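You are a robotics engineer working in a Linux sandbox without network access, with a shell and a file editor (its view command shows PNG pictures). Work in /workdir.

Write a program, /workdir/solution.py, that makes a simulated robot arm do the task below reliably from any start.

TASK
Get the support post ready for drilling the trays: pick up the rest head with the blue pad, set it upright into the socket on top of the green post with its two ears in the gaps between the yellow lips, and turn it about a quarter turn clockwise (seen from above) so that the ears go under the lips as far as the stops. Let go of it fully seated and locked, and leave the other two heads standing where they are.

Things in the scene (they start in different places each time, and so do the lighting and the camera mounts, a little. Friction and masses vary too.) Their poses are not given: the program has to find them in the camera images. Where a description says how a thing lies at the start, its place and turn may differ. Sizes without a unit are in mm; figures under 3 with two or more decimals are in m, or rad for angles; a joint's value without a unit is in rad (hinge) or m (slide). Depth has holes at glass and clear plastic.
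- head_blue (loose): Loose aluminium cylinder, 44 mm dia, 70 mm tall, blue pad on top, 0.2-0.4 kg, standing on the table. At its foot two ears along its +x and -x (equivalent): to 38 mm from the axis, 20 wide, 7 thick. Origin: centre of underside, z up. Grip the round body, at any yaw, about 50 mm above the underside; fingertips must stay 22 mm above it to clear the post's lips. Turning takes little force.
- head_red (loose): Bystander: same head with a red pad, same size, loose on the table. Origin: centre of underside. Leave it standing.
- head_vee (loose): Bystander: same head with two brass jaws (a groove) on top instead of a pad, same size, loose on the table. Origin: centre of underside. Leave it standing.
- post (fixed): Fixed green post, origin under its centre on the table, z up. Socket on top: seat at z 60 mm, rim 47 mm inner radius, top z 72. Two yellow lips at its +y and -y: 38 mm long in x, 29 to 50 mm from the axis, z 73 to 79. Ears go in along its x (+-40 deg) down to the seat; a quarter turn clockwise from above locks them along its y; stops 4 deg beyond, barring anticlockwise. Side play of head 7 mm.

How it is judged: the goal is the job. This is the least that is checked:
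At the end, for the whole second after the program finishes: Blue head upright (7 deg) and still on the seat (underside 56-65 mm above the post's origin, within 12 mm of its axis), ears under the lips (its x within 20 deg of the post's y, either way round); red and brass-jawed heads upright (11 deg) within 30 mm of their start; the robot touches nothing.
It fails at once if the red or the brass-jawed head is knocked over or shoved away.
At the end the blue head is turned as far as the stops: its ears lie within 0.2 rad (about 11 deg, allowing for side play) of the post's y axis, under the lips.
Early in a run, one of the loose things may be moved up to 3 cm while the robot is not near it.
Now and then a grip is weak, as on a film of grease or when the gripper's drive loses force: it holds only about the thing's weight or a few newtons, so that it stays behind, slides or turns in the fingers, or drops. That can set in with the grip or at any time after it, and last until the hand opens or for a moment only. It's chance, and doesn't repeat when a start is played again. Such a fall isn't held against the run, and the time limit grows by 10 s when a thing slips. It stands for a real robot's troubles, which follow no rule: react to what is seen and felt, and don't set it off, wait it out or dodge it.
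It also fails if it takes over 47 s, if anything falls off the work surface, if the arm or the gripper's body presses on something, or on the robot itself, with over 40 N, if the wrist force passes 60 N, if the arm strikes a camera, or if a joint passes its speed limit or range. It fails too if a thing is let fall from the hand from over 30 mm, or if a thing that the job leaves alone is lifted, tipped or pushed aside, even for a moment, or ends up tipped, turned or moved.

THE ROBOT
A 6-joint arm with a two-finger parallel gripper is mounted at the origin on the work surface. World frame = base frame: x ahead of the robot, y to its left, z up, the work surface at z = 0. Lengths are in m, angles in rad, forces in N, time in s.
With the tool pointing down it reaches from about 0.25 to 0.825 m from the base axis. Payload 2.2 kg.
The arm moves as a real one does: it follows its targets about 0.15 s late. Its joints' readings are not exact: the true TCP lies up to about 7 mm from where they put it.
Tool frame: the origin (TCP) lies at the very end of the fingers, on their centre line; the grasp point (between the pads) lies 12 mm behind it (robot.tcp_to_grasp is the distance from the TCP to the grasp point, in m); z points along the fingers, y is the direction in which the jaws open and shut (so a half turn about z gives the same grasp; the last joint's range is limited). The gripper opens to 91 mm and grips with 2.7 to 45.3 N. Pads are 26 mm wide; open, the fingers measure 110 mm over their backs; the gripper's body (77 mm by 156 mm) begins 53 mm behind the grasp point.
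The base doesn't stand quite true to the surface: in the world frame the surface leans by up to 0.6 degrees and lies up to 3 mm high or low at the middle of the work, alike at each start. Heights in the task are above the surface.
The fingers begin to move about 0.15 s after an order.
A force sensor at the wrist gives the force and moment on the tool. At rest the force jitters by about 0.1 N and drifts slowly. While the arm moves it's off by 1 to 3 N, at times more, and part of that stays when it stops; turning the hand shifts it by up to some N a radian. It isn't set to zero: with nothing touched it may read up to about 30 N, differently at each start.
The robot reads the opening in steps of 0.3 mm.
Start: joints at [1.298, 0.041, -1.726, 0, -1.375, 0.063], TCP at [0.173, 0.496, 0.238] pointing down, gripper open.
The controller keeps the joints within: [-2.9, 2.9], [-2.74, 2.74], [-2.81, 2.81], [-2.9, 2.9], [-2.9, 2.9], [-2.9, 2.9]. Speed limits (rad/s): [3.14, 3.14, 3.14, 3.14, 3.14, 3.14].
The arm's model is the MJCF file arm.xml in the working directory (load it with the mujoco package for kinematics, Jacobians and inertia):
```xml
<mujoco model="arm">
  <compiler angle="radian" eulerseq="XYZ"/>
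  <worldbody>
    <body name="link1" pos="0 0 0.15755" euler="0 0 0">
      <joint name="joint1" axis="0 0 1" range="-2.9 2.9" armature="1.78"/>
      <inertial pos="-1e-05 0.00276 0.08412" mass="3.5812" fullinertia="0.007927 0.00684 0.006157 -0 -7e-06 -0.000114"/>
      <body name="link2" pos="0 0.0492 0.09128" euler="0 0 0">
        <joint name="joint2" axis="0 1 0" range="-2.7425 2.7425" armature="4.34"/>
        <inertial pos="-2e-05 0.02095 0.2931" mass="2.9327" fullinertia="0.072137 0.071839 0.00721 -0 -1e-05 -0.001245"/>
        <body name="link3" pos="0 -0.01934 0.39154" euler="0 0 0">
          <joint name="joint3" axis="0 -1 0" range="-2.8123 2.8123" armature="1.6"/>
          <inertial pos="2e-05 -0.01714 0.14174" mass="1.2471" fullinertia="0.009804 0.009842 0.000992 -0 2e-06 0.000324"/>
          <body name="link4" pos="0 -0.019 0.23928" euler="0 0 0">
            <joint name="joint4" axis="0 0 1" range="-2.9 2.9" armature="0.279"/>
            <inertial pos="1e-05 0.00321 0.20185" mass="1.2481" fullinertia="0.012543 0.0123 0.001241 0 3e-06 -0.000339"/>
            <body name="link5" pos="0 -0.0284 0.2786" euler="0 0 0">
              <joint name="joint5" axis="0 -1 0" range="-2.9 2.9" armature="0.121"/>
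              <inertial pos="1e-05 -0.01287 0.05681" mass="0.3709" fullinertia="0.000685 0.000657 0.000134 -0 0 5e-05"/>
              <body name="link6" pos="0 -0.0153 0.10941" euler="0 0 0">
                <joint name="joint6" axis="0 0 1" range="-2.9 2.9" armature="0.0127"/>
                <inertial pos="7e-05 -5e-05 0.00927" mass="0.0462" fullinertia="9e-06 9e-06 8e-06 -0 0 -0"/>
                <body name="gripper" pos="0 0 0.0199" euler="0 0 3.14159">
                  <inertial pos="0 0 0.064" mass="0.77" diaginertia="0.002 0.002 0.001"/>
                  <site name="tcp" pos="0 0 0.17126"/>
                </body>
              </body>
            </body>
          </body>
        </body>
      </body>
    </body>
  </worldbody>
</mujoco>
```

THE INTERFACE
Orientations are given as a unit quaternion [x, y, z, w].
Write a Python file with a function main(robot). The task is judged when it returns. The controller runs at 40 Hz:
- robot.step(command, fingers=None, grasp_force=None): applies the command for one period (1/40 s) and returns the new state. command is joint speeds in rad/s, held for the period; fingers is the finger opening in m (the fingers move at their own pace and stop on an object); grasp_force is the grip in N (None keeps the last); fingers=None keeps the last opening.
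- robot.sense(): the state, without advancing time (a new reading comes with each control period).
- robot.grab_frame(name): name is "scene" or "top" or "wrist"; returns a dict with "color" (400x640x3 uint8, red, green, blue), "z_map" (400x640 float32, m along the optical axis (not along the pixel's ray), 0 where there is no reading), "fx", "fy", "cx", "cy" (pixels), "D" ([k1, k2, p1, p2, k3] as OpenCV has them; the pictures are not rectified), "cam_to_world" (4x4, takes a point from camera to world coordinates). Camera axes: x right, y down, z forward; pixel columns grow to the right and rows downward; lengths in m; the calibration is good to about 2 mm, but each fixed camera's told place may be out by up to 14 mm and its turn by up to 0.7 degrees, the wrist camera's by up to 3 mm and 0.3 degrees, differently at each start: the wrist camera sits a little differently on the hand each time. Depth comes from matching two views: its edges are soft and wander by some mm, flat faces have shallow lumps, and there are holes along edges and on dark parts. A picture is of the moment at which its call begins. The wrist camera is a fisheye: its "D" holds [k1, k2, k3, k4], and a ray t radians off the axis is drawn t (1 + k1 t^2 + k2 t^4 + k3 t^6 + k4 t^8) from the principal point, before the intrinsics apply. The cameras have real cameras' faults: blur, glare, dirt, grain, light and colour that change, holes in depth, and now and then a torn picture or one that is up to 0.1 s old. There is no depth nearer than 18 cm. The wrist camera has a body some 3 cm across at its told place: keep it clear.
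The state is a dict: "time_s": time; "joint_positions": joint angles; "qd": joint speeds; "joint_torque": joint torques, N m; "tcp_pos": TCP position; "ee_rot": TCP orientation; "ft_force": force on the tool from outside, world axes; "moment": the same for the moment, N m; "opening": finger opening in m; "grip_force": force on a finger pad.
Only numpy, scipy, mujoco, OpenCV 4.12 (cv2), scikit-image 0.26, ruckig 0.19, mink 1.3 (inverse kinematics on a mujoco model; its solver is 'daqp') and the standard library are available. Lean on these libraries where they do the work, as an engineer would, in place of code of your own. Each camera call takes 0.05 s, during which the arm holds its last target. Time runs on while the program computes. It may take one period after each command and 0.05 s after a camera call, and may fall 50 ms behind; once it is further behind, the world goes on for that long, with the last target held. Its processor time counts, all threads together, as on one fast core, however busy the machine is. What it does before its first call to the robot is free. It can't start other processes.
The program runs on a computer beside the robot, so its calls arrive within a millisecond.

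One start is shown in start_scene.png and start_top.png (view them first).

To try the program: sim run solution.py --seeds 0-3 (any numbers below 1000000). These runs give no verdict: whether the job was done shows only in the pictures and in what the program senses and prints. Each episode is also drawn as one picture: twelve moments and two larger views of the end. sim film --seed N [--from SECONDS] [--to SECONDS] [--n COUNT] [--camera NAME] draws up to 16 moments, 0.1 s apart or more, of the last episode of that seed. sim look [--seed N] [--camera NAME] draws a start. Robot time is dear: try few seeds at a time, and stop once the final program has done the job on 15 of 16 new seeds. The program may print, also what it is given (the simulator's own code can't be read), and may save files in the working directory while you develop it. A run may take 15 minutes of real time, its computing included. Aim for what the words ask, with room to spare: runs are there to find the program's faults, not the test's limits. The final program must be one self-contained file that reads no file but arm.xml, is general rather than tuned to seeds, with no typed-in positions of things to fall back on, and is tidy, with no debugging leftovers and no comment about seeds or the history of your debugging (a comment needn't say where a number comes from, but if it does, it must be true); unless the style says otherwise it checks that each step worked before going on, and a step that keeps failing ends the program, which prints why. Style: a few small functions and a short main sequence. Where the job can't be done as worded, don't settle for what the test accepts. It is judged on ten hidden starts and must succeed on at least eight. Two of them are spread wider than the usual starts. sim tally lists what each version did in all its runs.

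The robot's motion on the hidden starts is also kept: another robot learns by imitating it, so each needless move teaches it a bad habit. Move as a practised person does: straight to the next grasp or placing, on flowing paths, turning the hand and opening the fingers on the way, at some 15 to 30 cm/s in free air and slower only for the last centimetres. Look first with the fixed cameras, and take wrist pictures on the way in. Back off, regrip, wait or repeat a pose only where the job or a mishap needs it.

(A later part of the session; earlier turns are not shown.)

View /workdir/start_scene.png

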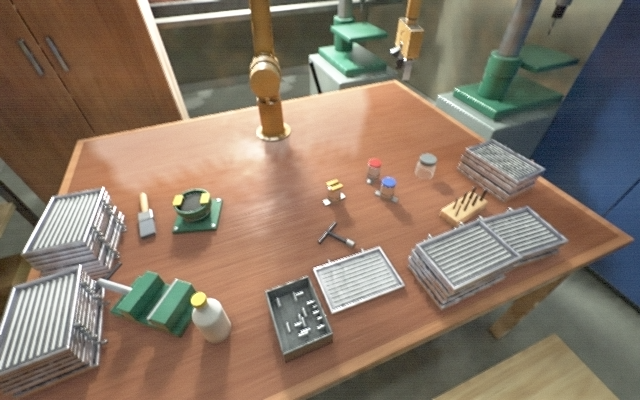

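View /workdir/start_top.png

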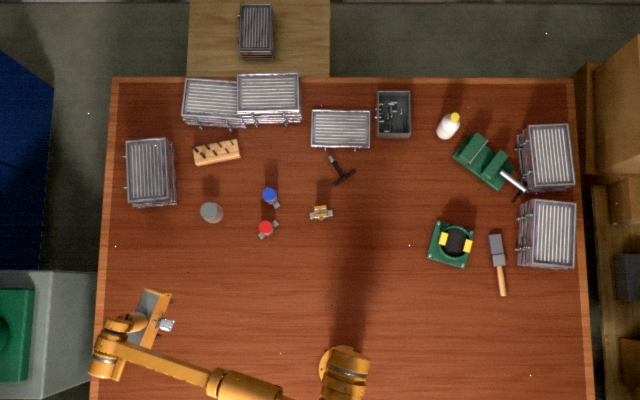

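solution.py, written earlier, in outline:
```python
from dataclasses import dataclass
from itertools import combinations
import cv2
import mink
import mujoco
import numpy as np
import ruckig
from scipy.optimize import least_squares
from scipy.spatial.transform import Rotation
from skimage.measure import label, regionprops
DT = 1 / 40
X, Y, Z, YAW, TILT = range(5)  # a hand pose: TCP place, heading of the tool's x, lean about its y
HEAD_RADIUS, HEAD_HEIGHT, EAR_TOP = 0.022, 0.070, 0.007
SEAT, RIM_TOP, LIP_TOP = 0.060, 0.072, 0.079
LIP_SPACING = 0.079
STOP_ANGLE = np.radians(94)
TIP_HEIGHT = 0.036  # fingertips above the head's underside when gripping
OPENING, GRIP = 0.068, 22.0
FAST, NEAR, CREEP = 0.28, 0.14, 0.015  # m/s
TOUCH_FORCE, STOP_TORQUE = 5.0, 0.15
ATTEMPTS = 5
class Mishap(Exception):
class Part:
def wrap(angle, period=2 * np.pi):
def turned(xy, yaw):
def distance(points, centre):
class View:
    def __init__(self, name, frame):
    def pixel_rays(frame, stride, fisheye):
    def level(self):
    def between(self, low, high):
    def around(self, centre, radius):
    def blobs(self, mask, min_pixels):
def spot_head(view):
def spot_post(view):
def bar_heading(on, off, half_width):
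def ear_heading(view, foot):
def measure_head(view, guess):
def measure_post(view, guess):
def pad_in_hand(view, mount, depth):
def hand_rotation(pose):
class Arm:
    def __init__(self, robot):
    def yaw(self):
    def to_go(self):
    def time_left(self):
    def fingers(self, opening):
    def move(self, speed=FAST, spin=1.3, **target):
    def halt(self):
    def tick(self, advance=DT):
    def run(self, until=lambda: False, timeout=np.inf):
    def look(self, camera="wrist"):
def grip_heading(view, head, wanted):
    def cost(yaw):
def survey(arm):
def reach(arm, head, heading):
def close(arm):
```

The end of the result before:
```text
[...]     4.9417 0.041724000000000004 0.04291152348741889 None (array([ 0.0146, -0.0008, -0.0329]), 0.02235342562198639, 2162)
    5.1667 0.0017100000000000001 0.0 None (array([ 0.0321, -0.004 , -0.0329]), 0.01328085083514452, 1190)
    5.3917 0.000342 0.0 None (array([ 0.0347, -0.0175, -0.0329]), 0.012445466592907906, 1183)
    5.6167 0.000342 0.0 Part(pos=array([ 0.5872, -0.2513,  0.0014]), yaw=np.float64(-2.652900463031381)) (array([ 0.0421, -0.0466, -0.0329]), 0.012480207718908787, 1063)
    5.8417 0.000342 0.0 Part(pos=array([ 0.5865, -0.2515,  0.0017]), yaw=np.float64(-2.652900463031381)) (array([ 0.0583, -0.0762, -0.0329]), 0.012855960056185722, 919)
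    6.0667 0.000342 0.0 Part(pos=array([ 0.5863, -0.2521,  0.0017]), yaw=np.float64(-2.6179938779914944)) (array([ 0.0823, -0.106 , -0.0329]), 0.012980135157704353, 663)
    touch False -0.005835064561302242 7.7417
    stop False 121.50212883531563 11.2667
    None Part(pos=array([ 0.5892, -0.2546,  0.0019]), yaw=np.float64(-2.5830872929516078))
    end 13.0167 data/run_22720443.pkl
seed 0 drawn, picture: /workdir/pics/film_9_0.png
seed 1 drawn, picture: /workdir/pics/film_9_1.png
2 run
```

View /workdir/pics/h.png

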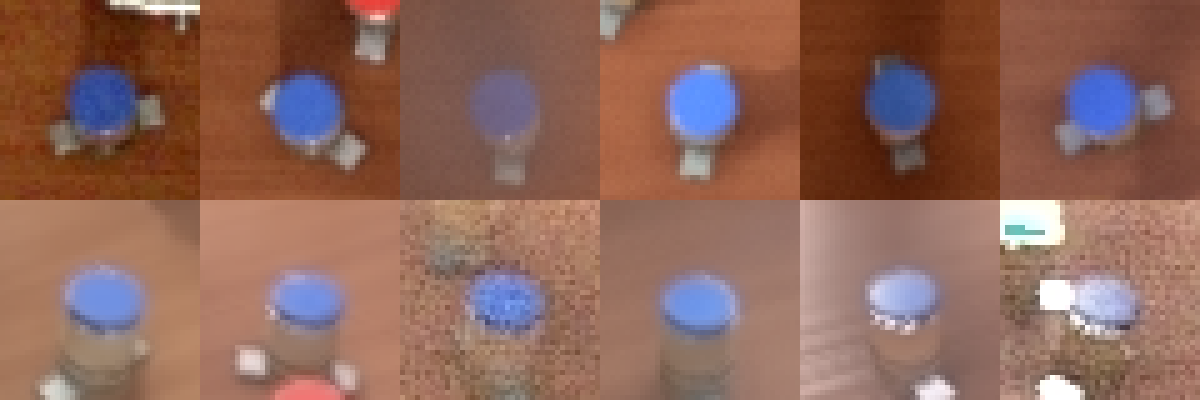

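```bash
cd /workdir; cat > dev/fr.py <<'E'
import sys,pickle,cv2,numpy as np
log,fr=pickle.load(open('data/run_%s.pkl'%sys.argv[1],'rb'))
idx=eval(sys.argv[2]) if len(sys.argv)>2 else range(len(fr))
ims=[]
for i in idx:
    if i>=len(fr):break
    n,s,f=fr[i];im=f['color'][...,::-1].copy()
    if len(sys.argv)>3: im[f['z_map']==0]//=2
    cv2.putText(im,'%d %.2f'%(i,s['time_s']),(5,25),0,.9,(255,255,255),2);ims.append(cv2.resize(im,(480,300),interpolation=cv2.INTER_AREA))
while len(ims)%4: ims.append(ims[0]*0)
cv2.imwrite('pics/f_%s.png'%sys.argv[1],np.vstack([np.hstack(ims[i:i+4]) for i in range(0,len(ims),4)]))
E
cat > dev/lg.py <<'E'
import sys,pickle,numpy as np
np.set_printoptions(precision=3,suppress=True,linewidth=200)
log,fr=pickle.load(open('data/run_%s.pkl'%sys.argv[1],'rb'))
a,b,k=float(sys.argv[2]),float(sys.argv[3]),int(sys.argv[4])
for c,s,f in [l for l in log if a<=l[1]['time_s']<=b][::k]:
    q=s['joint_positions'];print('%.3f'%s['time_s'],(s['tcp_pos']*1000).round(1),'%.1f'%np.degrees(q[0]-q[5]),s['ft_force'].round(1),s['moment'],'%.1f %.1f'%(s['opening']*1000,s['grip_force']))
E
python dev/fr.py 22716838; python dev/fr.py 22720443; python dev/lg.py 22720443 3.7 5.2 2; echo; python dev/lg.py 22716838 4.3 10 3
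```

View /workdir/pics/f_22716838.png

View /workdir/pics/f_22720443.png

```text
3.717 [572.2  33.3  64. ] -5.8 [-6.4 -4.2 -2.2] [-0.031  0.056 -0.099] 68.1 0.0
3.767 [571.7  33.2  57.2] -5.8 [-6.3 -3.7 -2.8] [-0.024  0.07  -0.106] 68.1 0.0
3.817 [571.3  33.1  51.4] -5.8 [-5.7 -4.2 -2.8] [-0.026  0.054 -0.103] 68.1 0.0
3.867 [571.   33.1  46.9] -5.8 [-6.8 -4.1 -3.1] [-0.031  0.063 -0.105] 68.1 0.0
3.917 [570.8  33.   44. ] -5.8 [-7.2 -3.8 -2.8] [-0.03   0.06  -0.098] 68.1 0.0
3.967 [570.8  33.   42.4] -5.8 [-6.5 -4.1 -2.8] [-0.029  0.052 -0.101] 68.1 0.0
4.017 [571.   33.   41.8] -5.8 [-6.7 -4.2 -2.2] [-0.029  0.051 -0.098] 68.1 0.0
4.067 [571.2  33.1  41.6] -5.8 [-6.2 -3.9 -1.9] [-0.035  0.053 -0.109] 68.1 0.0
4.117 [571.4  33.1  41.6] -5.8 [-6.5 -4.1 -1.8] [-0.023  0.056 -0.106] 65.7 0.0
4.167 [571.4  33.1  41.6] -5.8 [-6.7 -4.1 -2.1] [-0.026  0.058 -0.107] 61.2 0.0
4.217 [571.4  33.1  41.5] -5.8 [-6.6 -4.3 -1.9] [-0.024  0.053 -0.118] 56.1 0.0
4.267 [571.3  33.1  41.5] -5.8 [-6.6 -4.2 -2. ] [-0.034  0.054 -0.112] 50.6 0.0
4.317 [571.3  33.   41.5] -5.8 [-6.2 -4.6 -1.8] [-0.064  0.051 -0.103] 45.1 0.0
4.367 [571.3  33.   41.5] -5.8 [-6.5 -4.1 -1.4] [ 0.027  0.048 -0.107] 43.4 22.0
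4.467 [571.3  33.   41.5] -5.8 [-6.6 -3.9 -1.8] [-0.007  0.047 -0.105] 43.4 22.0
4.517 [571.3  33.   41.5] -5.8 [-6.4 -4.  -1.7] [-0.012  0.044 -0.1  ] 43.4 22.0
4.567 [571.3  33.   41.4] -5.8 [-6.5 -3.6 -1.8] [ 0.108  0.035 -0.107] 43.8 13.9
4.617 [571.3  33.   41.5] -5.8 [-6.5 -3.8 -1.9] [ 0.09   0.023 -0.108] 43.8 12.3
4.667 [571.3  33.   41.5] -5.8 [-6.6 -3.9 -1.8] [ 0.089  0.038 -0.101] 43.8 12.1
4.717 [570.5  32.9  42. ] -5.8 [-5.6 -4.2 -3.8] [ 0.033 -0.033 -0.107] 43.8 12.1
4.767 [568.5  32.6  44.7] -5.8 [-6.  -4.1 -3.7] [ 0.032  0.01  -0.105] 43.8 12.0
4.817 [566.3  32.4  49.4] -5.8 [-6.5 -3.9 -4.1] [ 0.028  0.026 -0.105] 43.8 12.1
4.867 [565.1  32.3  56.8] -5.8 [-6.4 -4.1 -3.8] [-0.05   0.075 -0.109] 43.8 12.1
4.917 [565.4  32.3  66.6] -5.8 [-7.  -4.4 -3.8] [-0.09   0.078 -0.112] 43.4 12.0
5.017 [566.7  32.5  89.5] -5.8 [-7.1 -5.2 -0.4] [-0.029  0.067 -0.103] 25.0 0.0
5.067 [567.5  32.5 100.3] -5.8 [-7.1 -4.4 -1.7] [-0.003  0.043 -0.107] 14.0 0.0
5.117 [567.7  32.1 110.2] -5.6 [-6.5 -4.2 -1.7] [ 0.002  0.058 -0.1  ] 5.1 0.0
5.167 [567.9  30.8 119.1] -5.3 [-6.7 -4.3 -1.3] [ 0.001  0.06  -0.103] 1.7 0.0

4.300 [580.5 137.   42.7] 30.7 [ 7.6  1.8 -7.6] [-0.021 -0.28  -0.075] 56.1 0.0
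4.375 [580.4 137.   42.6] 30.7 [ 7.6  1.8 -7.7] [-0.022 -0.284 -0.077] 47.9 0.0
4.450 [580.4 137.   42.6] 30.7 [ 7.9  1.4 -7.5] [-0.138 -0.316 -0.073] 43.4 22.0
4.575 [580.4 137.   42.6] 30.7 [ 7.7  1.4 -7.4] [-0.056 -0.306 -0.07 ] 43.4 22.0
4.650 [580.4 137.   42.6] 30.7 [ 7.9  1.6 -7.4] [-0.043 -0.297 -0.079] 43.4 22.0
4.725 [580.4 137.   42.6] 30.7 [ 8.   1.5 -7.4] [-0.058 -0.294 -0.076] 43.4 22.0
4.800 [579.6 136.8  42.9] 30.7 [  7.6   1.9 -13.2] [ 0.012 -0.298 -0.074] 43.4 22.0
4.875 [576.4 135.8  47.4] 30.7 [  7.5   1.  -12.6] [-0.013 -0.279 -0.069] 43.4 22.0
4.950 [573.8 135.1  57. ] 30.7 [  7.1   1.5 -12.8] [-0.067 -0.196 -0.072] 43.4 22.0
5.075 [575.1 135.4  84. ] 30.7 [  7.3   0.7 -12.2] [-0.039 -0.264 -0.069] 43.4 22.0
5.150 [576.  135.7 100.1] 30.6 [  5.7   1.5 -12.6] [ 0.044 -0.327 -0.066] 43.4 22.0
5.225 [575.9 134.2 114.6] 30.5 [  8.7   1.1 -10.9] [ 0.042 -0.318 -0.077] 43.4 22.0
5.350 [574.8 125.3 133.1] 29.7 [  7.1   2.8 -10.9] [ 0.104 -0.19  -0.083] 43.4 22.0
5.425 [576.2 115.4 142.3] 28.8 [  8.1   2.9 -10.5] [ 0.097 -0.401 -0.074] 43.4 22.0
5.550 [571.2  87.9 147.6] 26.5 [ 7.9  1.5 -9.4] [-0.057 -0.295 -0.078] 43.4 22.0
5.625 [565.6  69.2 147.5] 24.9 [  7.3   1.8 -11.1] [-0.01  -0.298 -0.075] 43.4 22.0
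5.750 [555.6  34.1 147.5] 22.0 [  8.3  -2.  -10.6] [-0.235 -0.271 -0.081] 43.4 22.0
5.825 [550.   14.6 147.6] 20.4 [  8.5  -0.5 -10.7] [-0.041 -0.238 -0.088] 43.4 22.0
5.900 [545.   -5.8 147.6] 18.7 [  8.7  -1.6 -10.1] [-0.079 -0.304 -0.073] 43.4 22.0
6.025 [536.1 -40.  147.7] 15.8 [  8.8   0.9 -10.1] [-0.015 -0.289 -0.088] 43.4 22.0
6.100 [531.1 -60.  147.7] 14.1 [  9.4   0.4 -10.6] [-0.092 -0.298 -0.075] 43.4 22.0
6.225 [522.1 -94.8 147.7] 11.1 [  7.7  -2.8 -10.9] [-0.189 -0.281 -0.091] 43.4 22.0
6.300 [ 517.1 -114.4  147.7] 9.5 [  7.7  -2.4 -11.2] [-0.092 -0.308 -0.088] 43.4 22.0
6.425 [ 507.8 -149.3  147.7] 6.5 [  7.6  -3.4 -12.6] [-0.33  -0.281 -0.085] 43.4 22.0
6.500 [ 501.8 -168.3  147.7] 4.9 [  7.7  -2.1 -12. ] [-0.161 -0.316 -0.084] 43.4 22.0
6.575 [ 495.1 -186.7  146.9] 3.3 [  7.9  -3.1 -11.3] [-0.216 -0.294 -0.085] 43.4 22.0
6.700 [ 486.9 -212.2  145.7] 1.1 [ 10.7  -3.1 -10.6] [-0.235 -0.295 -0.103] 43.4 22.0
6.775 [ 484.7 -222.3  145.7] 0.2 [  8.7  -3.7 -11.5] [-0.271 -0.269 -0.087] 43.4 22.0
6.850 [ 483.8 -228.6  145.7] -0.3 [ 10.   -3.4 -10.6] [-0.263 -0.29  -0.097] 43.4 22.0
6.925 [ 484.2 -231.6  144.9] -0.5 [  8.9  -2.6 -10.6] [-0.233 -0.31  -0.099] 43.4 22.0
7.000 [ 485.1 -232.8  142.9] -0.5 [  9.   -2.3 -11. ] [-0.17  -0.26  -0.092] 43.4 22.0
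7.075 [ 487.1 -233.6  140. ] -0.5 [  9.3  -2.5 -10.7] [-0.168 -0.295 -0.104] 43.4 22.0
7.150 [ 489.3 -234.5  136.5] -0.5 [10.1 -2.3 -9.7] [-0.205 -0.367 -0.093] 43.4 22.0
7.225 [ 489.5 -234.6  130.6] -0.5 [  9.7  -2.4 -11. ] [-0.191 -0.327 -0.088] 43.4 22.0
7.300 [ 488.3 -234.1  123.2] -0.5 [  9.3  -2.7 -11.6] [-0.183 -0.284 -0.093] 43.4 22.0
7.375 [ 487.2 -233.7  116. ] -0.5 [  9.9  -2.4 -11.5] [-0.163 -0.286 -0.088] 43.4 22.0
7.450 [ 486.6 -233.5  109.6] -0.5 [  9.2  -1.9 -11.5] [-0.176 -0.304 -0.102] 43.4 22.0
7.525 [ 486.  -233.4  104.7] -0.5 [  9.5  -2.2 -11.8] [-0.178 -0.296 -0.095] 43.4 22.0
7.600 [ 485.8 -233.5  101.8] -0.5 [  9.3  -2.4 -11.8] [-0.168 -0.305 -0.101] 43.4 22.0
7.675 [ 485.8 -233.6  100.2] -0.6 [  9.1  -2.5 -11.4] [-0.166 -0.304 -0.091] 43.4 22.0
7.750 [ 485.9 -233.7   99. ] -0.6 [  9.1  -2.4 -11.4] [-0.174 -0.311 -0.096] 43.4 22.0
7.825 [ 486.  -233.8   98.6] -0.6 [ 7.9 -1.8 -2.2] [ 0.128  0.026 -0.078] 43.4 22.0
7.900 [ 486.4 -233.9   98.6] -0.6 [ 7.2 -1.2  1. ] [ 0.233  0.146 -0.074] 43.4 22.0
7.975 [ 486.5 -234.    98.6] -0.6 [ 7.  -1.5  1.4] [ 0.27   0.173 -0.082] 43.4 22.0
8.050 [ 486.5 -234.    98.6] -1.2 [ 8.2 -2.1  0.3] [ 0.053 -0.018 -0.041] 43.4 22.0
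8.125 [ 486.5 -234.1   98.6] -2.9 [ 7.8 -3.1  0.9] [-0.034 -0.007 -0.033] 43.4 22.0
8.200 [ 486.5 -234.1   98.6] -5.9 [ 7.6 -3.3  0.8] [-0.023 -0.008 -0.043] 43.4 22.0
8.275 [ 486.5 -234.1   98.6] -10.1 [ 8.5 -4.1  0.5] [-0.033 -0.028 -0.036] 43.4 22.0
8.350 [ 486.5 -234.1   98.6] -15.0 [ 7.4 -5.9  1.3] [-0.05  -0.03  -0.054] 43.4 22.0
8.425 [ 486.5 -234.    98.6] -20.3 [ 8.  -6.   0.9] [-0.073 -0.042 -0.048] 43.4 22.0
8.500 [ 486.5 -234.    98.6] -25.8 [ 8.1 -6.1  0.2] [-0.09  -0.058 -0.051] 43.4 22.0
8.575 [ 486.5 -234.    98.6] -31.3 [ 8.  -7.5 -0.8] [-0.134 -0.066 -0.062] 43.4 22.0
8.650 [ 486.6 -234.1   98.6] -36.9 [ 7.8 -9.7 -1.2] [-0.179 -0.116 -0.063] 43.4 22.0
8.725 [ 486.6 -234.1   98.6] -42.5 [ 8.7 -8.7  0.1] [-0.251 -0.139 -0.082] 43.4 22.0
8.800 [ 486.6 -234.1   98.6] -48.1 [ 7.9 -9.3 -0.9] [-0.301 -0.094 -0.074] 43.4 22.0
8.875 [ 486.6 -234.1   98.6] -53.6 [  6.3 -10.5  -1.5] [-0.387 -0.009 -0.066] 43.4 22.0
8.950 [ 486.6 -234.1   98.6] -59.2 [  4.3 -11.8  -0.9] [-0.46   0.072 -0.077] 43.4 22.0
9.025 [ 486.5 -234.1   98.6] -64.8 [  5.1 -11.8   0.4] [-0.458  0.141 -0.071] 43.4 22.0
9.100 [ 486.5 -234.3   98.6] -70.1 [  3.6 -12.3  -0.8] [-0.465  0.22  -0.084] 43.4 22.0
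9.175 [ 486.5 -234.3   98.6] -74.8 [  3.4 -12.7  -0.6] [-0.477  0.254 -0.062] 43.4 22.0
9.250 [ 486.5 -234.3   98.6] -78.5 [  2.9 -12.7  -0.2] [-0.485  0.282 -0.081] 43.4 22.0
9.325 [ 486.5 -234.3   98.6] -81.2 [  2.8 -12.7  -0.3] [-0.472  0.312 -0.067] 43.4 22.0
9.400 [ 486.5 -234.3   98.6] -83.4 [  1.8 -13.    0.3] [-0.473  0.322 -0.067] 43.4 22.0
9.475 [ 486.5 -234.3   98.6] -85.1 [  2.  -13.2   0.3] [-0.471  0.341 -0.067] 43.4 22.0
9.550 [ 486.3 -234.2   98.6] -86.7 [  0.9 -11.2   0.3] [-0.124  0.573  0.03 ] 43.4 22.0
9.625 [ 485.8 -233.9   98.6] -88.2 [-0.2 -8.8  2.4] [0.311 0.844 0.133] 43.4 22.0
9.700 [ 485.4 -233.7   98.6] -89.4 [-2.6 -6.9  3.4] [0.698 0.991 0.198] 43.4 22.0
9.775 [ 485.3 -233.8   98.4] -90.1 [  4.1 -13.5  -8.1] [-0.521 -0.203 -0.121] 44.5 0.0
9.850 [ 485.2 -233.8   98.3] -90.1 [  2.3 -12.1  -8. ] [-0.415 -0.005 -0.118] 50.6 0.0
9.925 [ 485.2 -233.9   98.4] -89.3 [  2.3 -12.4  -8.1] [-0.45   0.008 -0.112] 58.5 0.0
10.000 [ 485.3 -233.8   98.4] -88.5 [  2.5 -12.3  -7.7] [-0.449 -0.005 -0.11 ] 65.3 0.0
```

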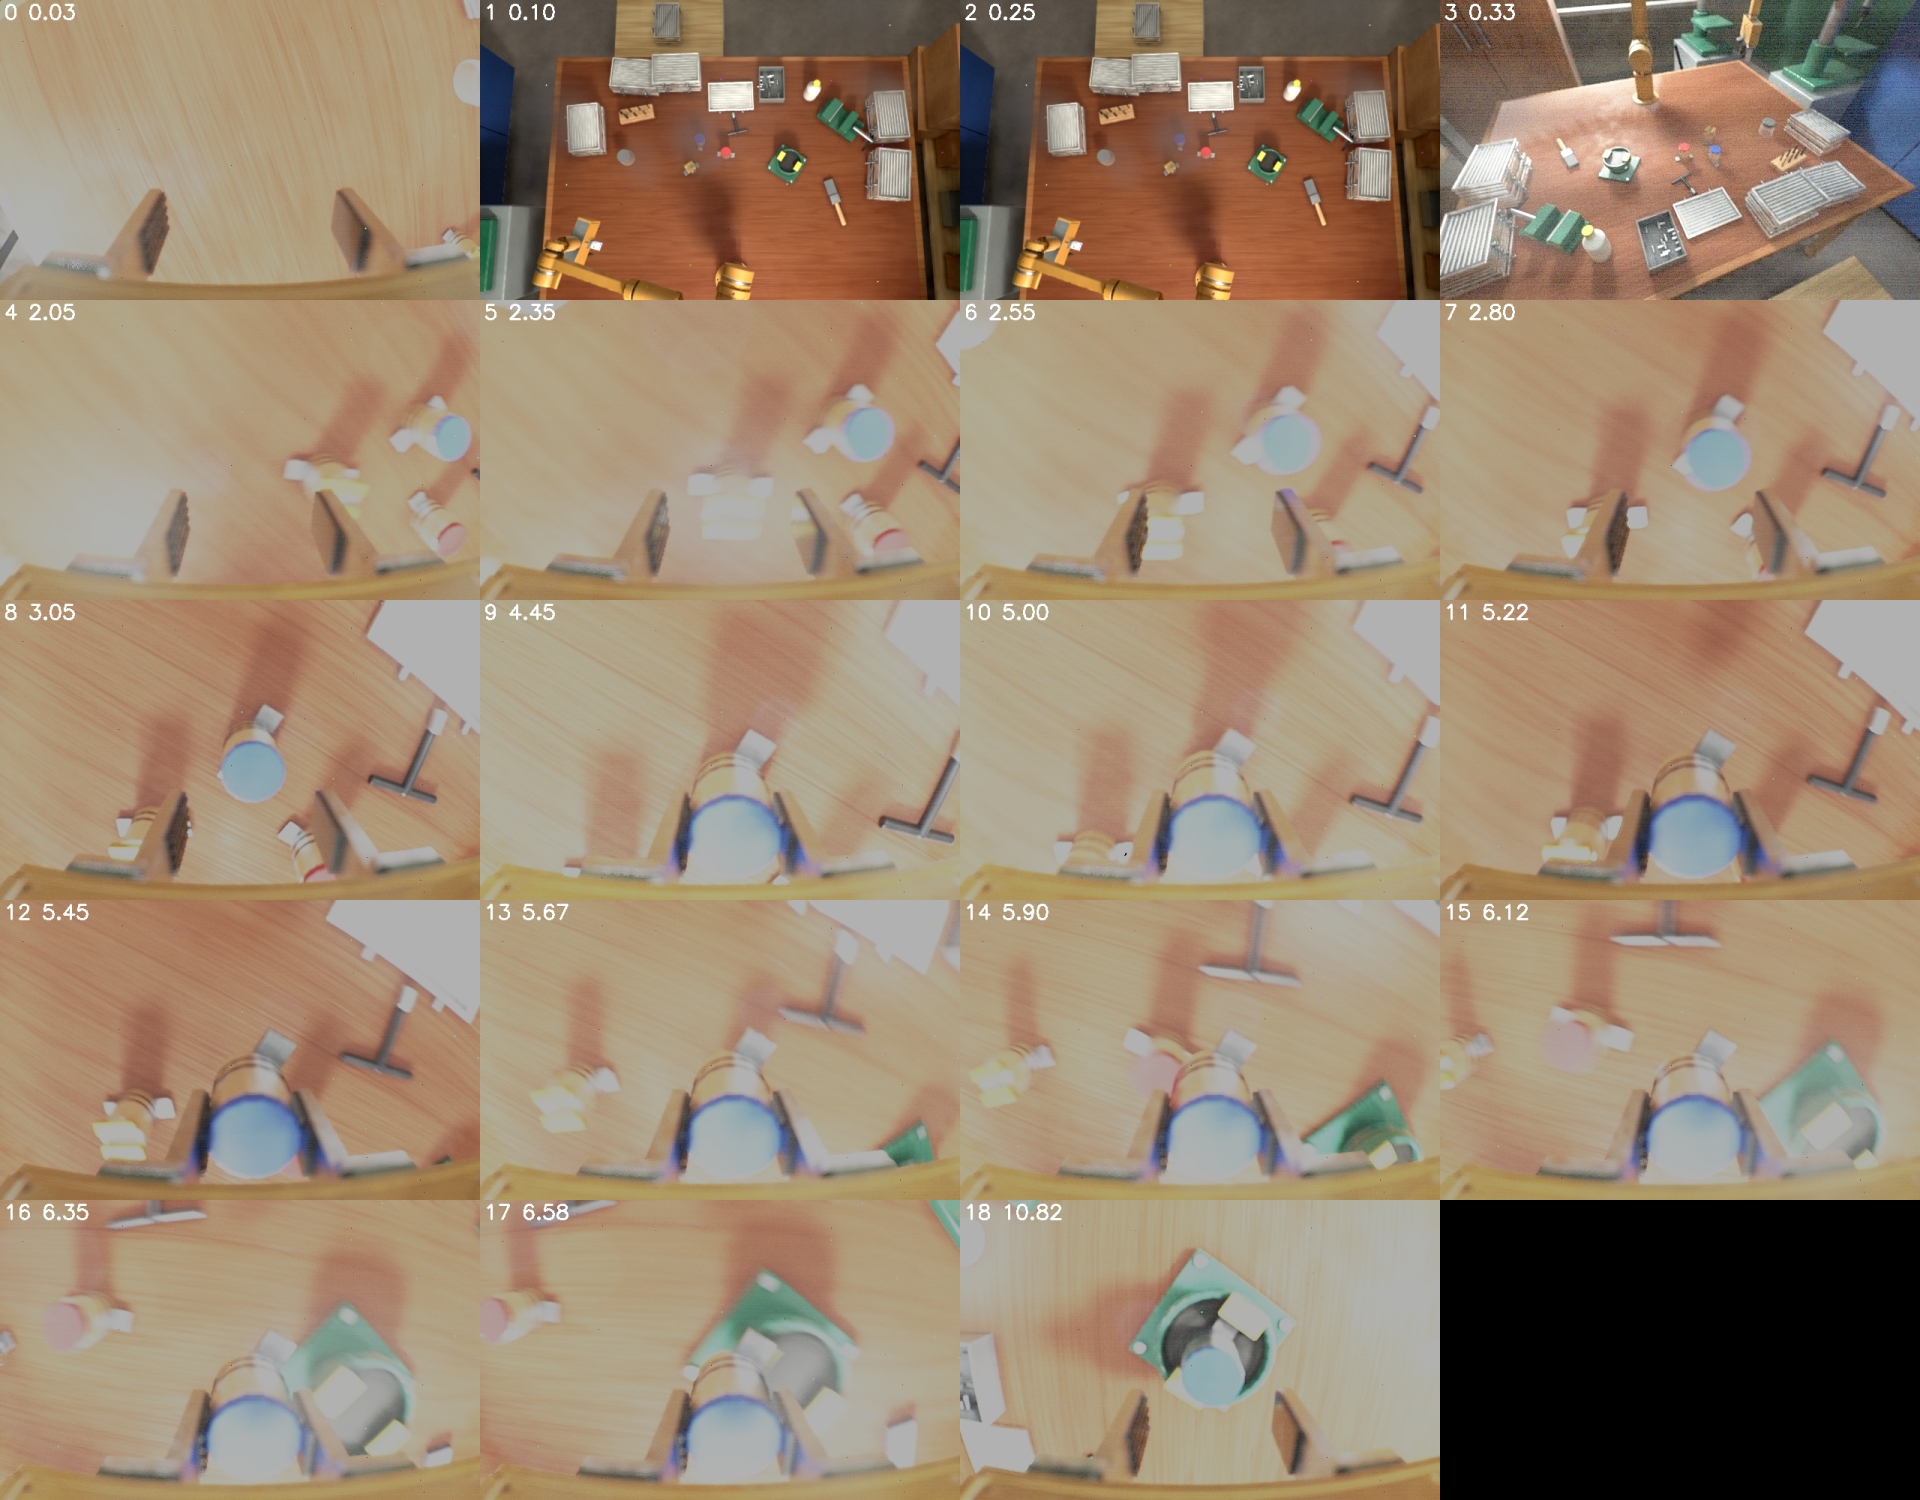

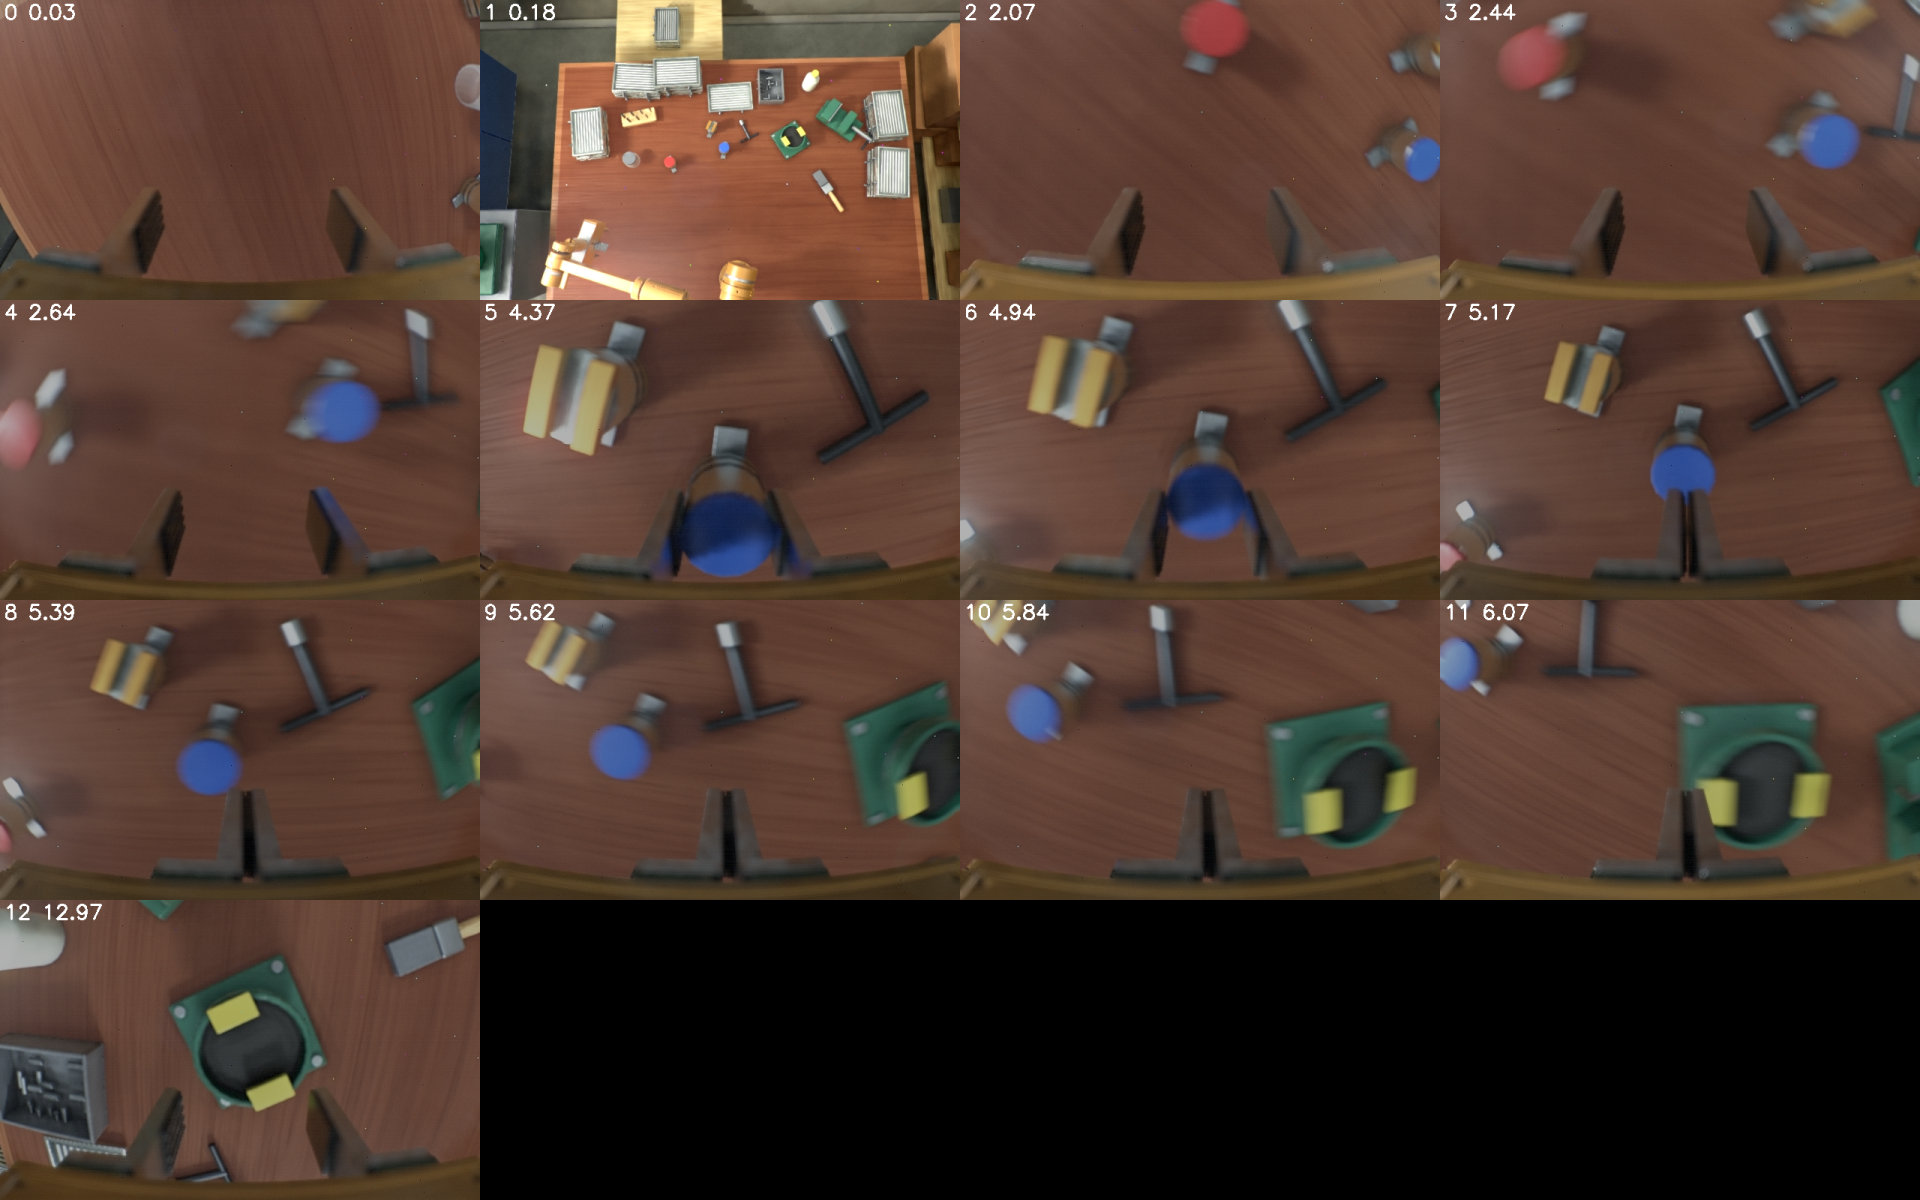

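```bash
cd /workdir; cat > dev/ih.py <<'E'
import sys,pickle; sys.path.insert(0,'.')
from solution import *
o=[]
for r,ids in(('22716838',(6,9,13,16,17,18)),('22720443',(5,6))):
  log,fr=pickle.load(open('data/run_%s.pkl'%r,'rb'))
  for i in ids:
    n,s,f=fr[i];v=View(n,f);R=Rotation.from_quat(s['ee_rot']).as_matrix()
    P=(v.points-s['tcp_pos'])@R
    h=cv2.applyColorMap(np.clip(np.nan_to_num(P[...,2])/.1*255,0,255).astype('u1'),cv2.COLORMAP_TURBO);h[np.isnan(P[...,2])]=0
    o.append(cv2.resize(h,None,fx=1.5,fy=1.5,interpolation=0))
    if i in(9,13,5,6): print(r,i);print(np.round(P[70:112,162][:,[0,2]].T*1000,0))
cv2.imwrite('pics/h.png',np.vstack([np.hstack(o[:4]),np.hstack(o[4:])]))
E
python dev/ih.py
cat > dev/id.py <<'E'
import sys,pickle,numpy as np,glob
np.set_printoptions(precision=4,suppress=True,linewidth=200)
for j in range(6):
  best=[]
  for d in np.arange(0.0,.2,.0125):
    A=[];b=[]
    for f in glob.glob('data/run_*'):
        log,fr=pickle.load(open(f,'rb')) if 0 else globals().setdefault(f,None) or globals().__setitem__(f,pickle.load(open(f,'rb'))) or globals()[f]
        t=np.array([l[1]['time_s'] for l in log]);q=np.array([l[1]['joint_positions'][j] for l in log]);qd=np.array([l[1]['qd'][j] for l in log])
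        c=np.cumsum([l[0][j] for l in log])/40+q[0]
        e=np.interp(t-d,t,c)-q
        A.append(np.c_[qd,np.tanh(qd/.01),np.gradient(qd,t),np.ones(len(t))]);b.append(e)
    A=np.vstack(A);b=np.hstack(b);x=np.linalg.lstsq(A,b)[0];best.append((np.std(b-A@x).round(5),d,x))
  print(j,min(best,key=lambda x:x[0]),best[7])
E
python dev/id.py
```

View /workdir/pics/h.png

```text
22716838 6
[[ 36.  35.  34.  32.  31.  29.  28.  27.  26.  24.  23.  21.  20.  18.
   17.  15.  14.  13.  12.  10.   9.   7.   6.   4.   3.   1.  nan  nan
   nan  nan  nan  nan  nan  nan  nan  nan  nan  nan  nan  nan  nan  nan]
 [125. 125. 125. 126. 125. 126. 126. 126. 125. 124. 125. 126. 126. 126.
  125. 127. 125. 126. 125. 124. 126. 126. 126. 127. 126. 126.  nan  nan
   nan  nan  nan  nan  nan  nan  nan  nan  nan  nan  nan  nan  nan  nan]]
22716838 9
[[50. 49. 48. 47. 46. 45. 45. 44. 43. 42. 41. 40. 39. 38. 37. 36. 35. 34.
  33. 32. 31. 30. 29. 29. 27. 27. 25. nan nan nan nan 21. 21. 21. 21. 21.
  21. nan nan nan nan nan]
 [36. 36. 36. 36. 37. 36. 36. 36. 36. 36. 37. 37. 36. 36. 38. 36. 38. 37.
  36. 37. 36. 36. 36. 36. 37. 36. 37. nan nan nan nan 34. 32. 30. 25. 23.
  20. nan nan nan nan nan]]
22716838 13
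[[ 34.  32.  31.  30.  28.  27.  25.  24.  22.  21.  19.  18.  16.  15.
   13.  12.  10.   9.   7.   6.   4.   3.   2.  -0.  -1.  -3.  -5.  -6.
   nan  nan  nan  21.  21.  21.  21.  22.  22.  nan  nan  nan  nan  nan]
 [141. 143. 144. 142. 142. 142. 143. 141. 143. 143. 142. 142. 142. 143.
  142. 143. 144. 142. 142. 143. 143. 142. 142. 142. 142. 142. 142. 142.
   nan  nan  nan  34.  31.  29.  26.  21.  19.  nan  nan  nan  nan  nan]]
22720443 5
[[50. 49. 48. 48. 46. 45. 45. 43. 43. 42. 41. 40. 39. 38. 38. 38. 36. 36.
  35. 34. 33. 32. 31. 30. 29. 28. 27. 27. 26. 25. 24. 23. 22. 21. 22. 22.
  22. nan nan nan nan nan]
 [36. 37. 36. 35. 37. 37. 36. 37. 35. 38. 37. 37. 37. 35. 31. 29. 31. 29.
  30. 30. 30. 29. 31. 31. 30. 30. 30. 29. 30. 30. 30. 30. 30. 29. 23. 21.
  19. nan nan nan nan nan]]
22720443 6
[[45. 44. 43. 43. 42. 41. 40. 39. 38. 37. 36. 35. 34. 33. 32. 31. 30. 28.
  27. 26. 25. 25. 26. 25. 25. 25. 25. 24. 25. 25. 25. 25. 24. nan nan nan
  nan nan nan nan nan nan]
 [67. 67. 66. 65. 62. 61. 60. 61. 59. 59. 60. 60. 61. 60. 60. 60. 60. 61.
  60. 61. 61. 57. 51. 50. 46. 41. 37. 37. 32. 30. 27. 24. 22. nan nan nan
  nan nan nan nan nan nan]]
0 (np.float64(0.00129), np.float64(0.025), array([ 0.1219,  0.0004,  0.004 , -0.0001])) (np.float64(0.00167), np.float64(0.08750000000000001), array([ 0.0611,  0.0006, -0.0009, -0.0001]))
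1 (np.float64(0.00259), np.float64(0.1875), array([-0.0208,  0.0002,  0.0004,  0.0012])) (np.float64(0.00264), np.float64(0.08750000000000001), array([ 0.0832, -0.0004,  0.0014,  0.0012]))
2 (np.float64(0.00334), np.float64(0.1875), array([-0.0295,  0.0033, -0.0002,  0.0011])) (np.float64(0.0035), np.float64(0.08750000000000001), array([0.0746, 0.0026, 0.0014, 0.0011]))
3 (np.float64(0.00039), np.float64(0.0), array([ 0.0022, -0.0001,  0.0002,  0.0001])) (np.float64(0.00039), np.float64(0.08750000000000001), array([ 0.0023, -0.0001,  0.0002,  0.0001]))
4 (np.float64(0.00277), np.float64(0.1875), array([-0.0544,  0.0034, -0.0008, -0.0017])) (np.float64(0.00288), np.float64(0.08750000000000001), array([ 0.0539,  0.0023, -0.0004, -0.0016]))
5 (np.float64(0.00186), np.float64(0.025), array([0.1226, 0.0007, 0.0031, 0.0003])) (np.float64(0.00313), np.float64(0.08750000000000001), array([ 0.0623,  0.0006, -0.0019, -0.0002]))
```

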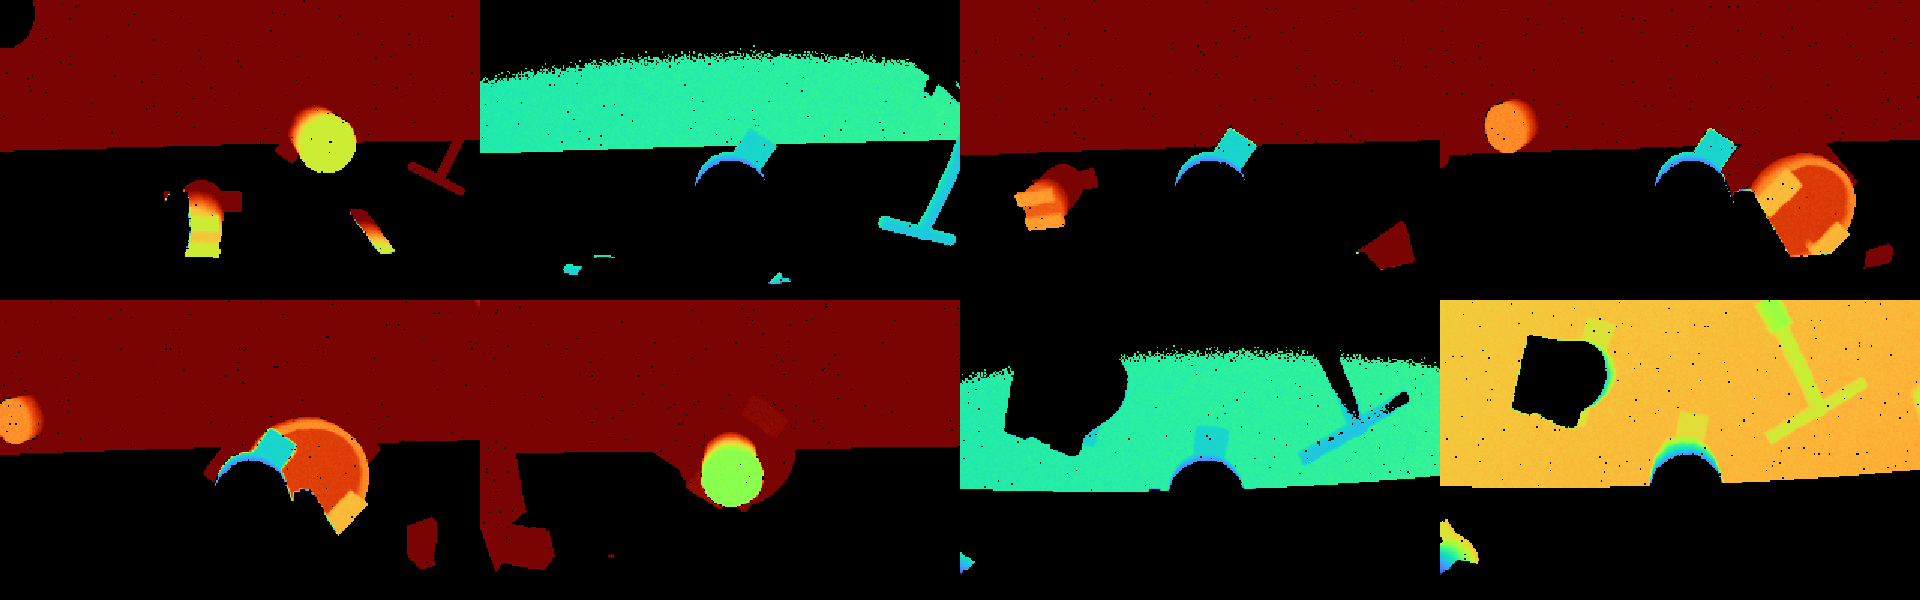

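```bash
cd /workdir; python -c "import matplotlib" ; cat > dev/id2.py <<'E'
import sys,pickle,numpy as np
np.set_printoptions(precision=1,suppress=True,linewidth=200)
log,fr=pickle.load(open('data/run_%s.pkl'%sys.argv[1],'rb'))
t=np.array([l[1]['time_s'] for l in log]);q=np.array([l[1]['joint_positions'] for l in log]);qd=np.array([l[1]['qd'] for l in log])
c=np.cumsum([l[0] for l in log],0)/40+q[0]
cd=np.array([np.interp(t-.15,t,c[:,j]) for j in range(6)]).T
vd=np.gradient(cd,t,axis=0)
for i in range(0,len(t),2):
    if 2.8<t[i]<5.6 or 6.6<t[i]<8: print('%.2f'%t[i],'err',(cd-q)[i,[0,1,2,4]]*1e3,'vcmd',vd[i,[0,1,2,4]]*100,'v',qd[i,[0,1,2,4]]*100)
E
python dev/id2.py 22716838
```

```text
2.90 err [-2.2  6.   5.5  0.3] vcmd [-3.8  4.2  4.   0.2] v [-4.7  6.9  7.3  0.4]
2.95 err [-1.8  4.8  4.   0.3] vcmd [-1.1  1.2  1.1  0.1] v [-2.   3.7  4.1  0.3]
3.00 err [-1.2  3.4  2.4  0.2] vcmd [-0.  0.  0.  0.] v [-0.6  2.   2.5  0.2]
3.05 err [-1.   2.7  1.5  0.2] vcmd [ 0.  0.  0. -0.] v [0.  1.  1.5 0.1]
3.15 err [-1.   2.   0.4  0.1] vcmd [-0.  0.  0.  0.] v [ 0.1  0.7  0.9 -0.2]
3.20 err [-1.   1.7  0.1  0.1] vcmd [-0.  0.  0.  0.] v [-0.   0.5  0.7  0.2]
3.25 err [-1.   1.2 -0.4 -0.2] vcmd [-0.  0.  0.  0.] v [-0.4  1.5  1.   0.8]
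3.30 err [-0.6  0.2 -0.8 -1. ] vcmd [-0.5  1.8  0.8  1. ] v [-1.3  3.6  1.3  3.4]
3.35 err [-0.4 -0.7 -0.8 -2.5] vcmd [-1.4  5.7  1.7  4. ] v [-1.7  7.   1.1  7.3]
3.40 err [-0.3 -1.1 -0.2 -4.2] vcmd [-1.8  9.9  0.4  9.5] v [-1.8 10.5 -0.1 12.2]
3.45 err [-0.3 -1.2 -0.8 -4.9] vcmd [-1.8 13.8 -2.5 16.3] v [-1.6 13.5 -0.  16.9]
3.50 err [-0.4 -0.8 -2.8 -4.6] vcmd [-1.4 15.9 -5.7 21.6] v [-1.3 15.1  0.2 20.4]
3.55 err [-0.4 -0.5 -6.4 -3.8] vcmd [-0.5 15.8 -9.  24.8] v [-0.7 15.4 -1.3 23.3]
3.60 err [-0.1 -0.6 -8.9 -3. ] vcmd [ -0.   15.6 -10.1  25.7] v [-0.5 15.9 -8.  23.9]
3.65 err [-0.  -0.7 -8.7 -2.2] vcmd [ 0.  16.  -9.7 25.7] v [ -0.2  16.3 -12.   24.5]
3.70 err [ 0.  -0.9 -7.1 -1.8] vcmd [ 0.  16.4 -9.2 25.6] v [  0.   16.7 -12.7  25.1]
3.75 err [ 0.  -1.1 -5.4 -1.6] vcmd [ 0.  16.8 -8.7 25.6] v [ -0.   17.1 -11.7  25.1]
3.80 err [ 0.  -1.  -4.1 -1.2] vcmd [ 0.  17.2 -8.2 25.5] v [  0.2  17.1 -10.4  24.5]
3.85 err [ 0.  -0.6 -3.3 -0.4] vcmd [ 0.  17.1 -7.5 24.6] v [-0.  16.  -8.8 22.5]
3.90 err [ 0.1  0.1 -2.8  1. ] vcmd [ 0.  15.4 -6.2 21.7] v [-0.1 13.7 -6.9 18.7]
3.95 err [ 0.   1.  -2.6  2.6] vcmd [ 0.  11.9 -4.5 16.4] v [-0.1 10.3 -4.9 13.8]
4.00 err [ 0.1  1.5 -2.3  3.4] vcmd [ 0.   7.1 -2.6  9.7] v [-0.1  6.5 -3.   9. ]
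4.05 err [ 0.   1.5 -2.   3.1] vcmd [ 0.   3.1 -1.1  4.2] v [ 0.   3.3 -1.8  5.3]
4.10 err [ 0.1  1.2 -1.8  2.2] vcmd [ 0.   0.8 -0.3  1. ] v [ 0.   1.3 -0.5  3.4]
4.15 err [ 0.   1.  -1.7  1.2] vcmd [ 0.  0. -0.  0.] v [ 0.1  0.1 -0.1  1.6]
4.20 err [ 0.   1.  -1.7  0.6] vcmd [ 0.  0.  0. -0.] v [0.1 0.  0.1 0.9]
4.25 err [ 0.   1.  -1.6  0.2] vcmd [ 0.  0. -0.  0.] v [-0.1  0.1 -0.1  0.4]
4.30 err [ 0.1  1.  -1.5  0.1] vcmd [-0.  0.  0.  0.] v [-0.  -0.2 -0.2 -0.1]
4.35 err [ 0.   1.  -1.4  0. ] vcmd [ 0. -0. -0.  0.] v [-0.1 -0.  -0.3 -0. ]
4.40 err [-0.1  1.  -1.2 -0. ] vcmd [ 0.  0.  0. -0.] v [ 0.7  0.1 -0.1  0.9]
4.45 err [ 0.1  1.  -1.3  0. ] vcmd [-0.  0. -0.  0.] v [-0.1 -0.2  0.1 -0.2]
4.55 err [ 0.2  1.  -1.3 -0. ] vcmd [-0. -0.  0. -0.] v [-0.   0.  -0.2 -0.1]
4.60 err [ 0.1  1.  -1.3 -0. ] vcmd [ 0. -0.  0. -0.] v [ 0.2  0.   0.2 -0.2]
4.65 err [ 0.1  1.  -1.3 -0. ] vcmd [ 0. -0.  0. -0.] v [ 0.2  0.1 -0.   0. ]
4.70 err [ 0.2  0.9 -1.2 -0.2] vcmd [ 0.  -0.9  0.3 -1.2] v [ 0.   0.1 -0.1  0.1]
4.75 err [ 0.1 -0.1 -0.9 -1.5] vcmd [ 0.  -3.4  1.2 -4.6] v [-0.  -0.1 -0.1  0.2]
4.80 err [ 0.1 -2.   0.3 -2.3] vcmd [  0.   -7.5   2.7 -10.2] v [ -0.   -3.8   0.1 -15.6]
4.85 err [ 0.1 -3.1  2.2  0.9] vcmd [  0.  -12.6   4.8 -17.3] v [  0.2 -11.7  -0.2 -22.9]
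4.90 err [ 0.1 -2.8  5.1  2.8] vcmd [  0.  -17.5   7.1 -24.6] v [  0.  -18.9   0.2 -27. ]
4.95 err [ 0.2 -2.2  7.6  4.2] vcmd [  0.  -21.9   9.9 -31.8] v [  0.  -23.4   7.7 -33.6]
5.00 err [ 0.1 -1.7  7.8  3.6] vcmd [  0.  -24.8  12.5 -37.3] v [ -0.  -25.4  13.4 -34.5]
5.10 err [ 0.1 -1.2  6.7  0.9] vcmd [  0.  -25.6  16.5 -42.1] v [ -0.1 -24.1  16.  -33.7]
5.15 err [  0.1  -8.   11.6 -12.3] vcmd [ -1.  -31.7  21.5 -53.2] v [ -1.  -22.9  14.5 -36.5]
5.20 err [ 0.5 -4.   9.9 -6.9] vcmd [ -1.4 -14.8   9.9 -24.7] v [ -3.6 -22.6  11.9 -33.3]
5.30 err [ 3.2 -0.5 11.4 -6.5] vcmd [-11.2 -20.7   1.7 -22.5] v [-12.7 -22.5   2.  -22.4]
5.35 err [ 3.1 -0.3 10.  -6.7] vcmd [-27.8 -31.6 -13.3 -18.2] v [-16.9 -20.6  -0.4 -14.2]
5.40 err [-0.9 -3.7  1.4 -6.9] vcmd [-17.5 -14.5 -12.5  -1.9] v [-24.3 -22.4  -1.4  -6. ]
5.45 err [ 4.1  0.8 -1.2 -6.4] vcmd [-21.7 -16.7 -15.9  -0.8] v [-30.7 -24.4 -14.   -1.7]
5.55 err [ 5.3  2.2 -4.5 -2.7] vcmd [-40.7 -25.  -29.6   4.6] v [-36.5 -22.9 -26.4   0.3]
6.65 err [-0.1  7.6  4.9  5.5] vcmd [-40.1   7.5   8.3  -0.8] v [-39.1   6.8   5.9   0.1]
6.70 err [-1.2  8.2  5.8  5. ] vcmd [-46.2   9.9  11.   -1.1] v [-30.7   5.9   6.5  -0.1]
6.75 err [-5.4  9.2  6.9  4.6] vcmd [-14.2   3.4   3.8  -0.4] v [-24.    6.1   6.9   0.2]
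6.80 err [-2.2  7.8  5.3  4.4] vcmd [-15.    3.7   4.1  -0.4] v [-17.1   6.1   6.7   0. ]
6.85 err [-2.3  6.8  4.3  4.2] vcmd [-10.3   2.6   2.9  -0.3] v [-10.5   5.1   4.9   0.4]
6.90 err [-2.   5.3  3.4  2.7] vcmd [-4.6  1.4  1.1  0.3] v [-5.3  4.6  2.6  5.1]
6.95 err [-1.5  3.6  2.7  0.4] vcmd [-1.2  1.7 -1.1  2.8] v [-2.3  4.9 -0.2  6.7]
7.00 err [-1.   2.1  1.6 -1. ] vcmd [-0.   3.8 -3.8  7.7] v [-0.8  6.1  0.2  9.4]
7.05 err [-0.9  1.3 -1.  -1.5] vcmd [-0.   6.4 -6.3 12.6] v [ 0.1  7.4  0.1 12.6]
7.10 err [-0.9  1.  -4.5 -1.2] vcmd [-0.   7.8 -7.4 15.2] v [-0.   8.2  0.2 14.2]
7.15 err [-0.9  0.9 -7.9 -0.9] vcmd [ 0.   8.3 -7.5 15.7] v [ 0.   8.5 -3.1 16. ]
7.20 err [-0.9  0.7 -8.8 -0.8] vcmd [ 0.   8.4 -7.3 15.7] v [ 0.   8.8 -7.9 14.9]
7.25 err [-0.9  0.5 -7.7 -0.5] vcmd [ 0.   8.6 -7.2 15.7] v [  0.1   9.2 -10.3  15.1]
7.30 err [-0.9  0.2 -6.  -0.3] vcmd [ 0.   8.7 -7.  15.7] v [  0.1   9.3 -10.5  15.7]
7.35 err [-0.9 -0.  -4.4 -0.4] vcmd [ 0.   8.9 -6.9 15.7] v [-0.   9.2 -9.6 15.8]
7.40 err [-0.9 -0.1 -3.4 -0.4] vcmd [ 0.   9.  -6.7 15.8] v [-0.2  9.  -8.3 15.2]
7.45 err [-0.9  0.1 -2.8  0.2] vcmd [ 0.   9.  -6.4 15.3] v [-0.1  8.3 -7.  13.6]
7.50 err [-0.8  0.7 -2.6  1.4] vcmd [ 0.   7.7 -5.2 12.9] v [-0.6  6.6 -5.5 10.3]
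7.55 err [-0.5  1.1 -2.5  2.3] vcmd [ 0.   4.9 -3.2  8.1] v [-0.6  4.7 -4.   7.7]
7.60 err [-0.2  0.8 -2.   1.8] vcmd [ 0.   2.6 -1.7  4.4] v [-0.4  3.2 -2.6  6.1]
7.65 err [-0.1  0.7 -1.8  1.1] vcmd [ 0.   2.  -1.3  3.3] v [-0.3  2.3 -1.7  4.6]
7.70 err [ 0.1  0.6 -1.6  0.5] vcmd [ 0.   1.8 -1.2  3. ] v [-0.2  1.9 -1.4  3.8]
7.75 err [ 0.1  0.7 -1.5  0.2] vcmd [ 0.   1.8 -1.2  3. ] v [-0.1  1.8 -1.3  3.4]
7.80 err [ 0.1  1.  -1.9  0.5] vcmd [ 0.   1.8 -1.1  3. ] v [-0.   0.6  0.5 -0.5]
7.85 err [ 0.1  1.8 -2.6  2.1] vcmd [ 0.   1.8 -1.1  3. ] v [0.1 0.3 0.1 0.1]
7.90 err [ 0.1  2.6 -3.2  2.4] vcmd [ 0.   1.8 -1.1  3. ] v [ 0.  -0.   0.1  2.5]
7.95 err [ 0.1  3.5 -3.8  3.3] vcmd [-0.   0.9 -0.5  1.4] v [-0.2 -0.1 -0.1  0.1]
Traceback (most recent call last):
  File "<string>", line 1, in <module>
    import matplotlib
ModuleNotFoundError: No module named 'matplotlib'
```

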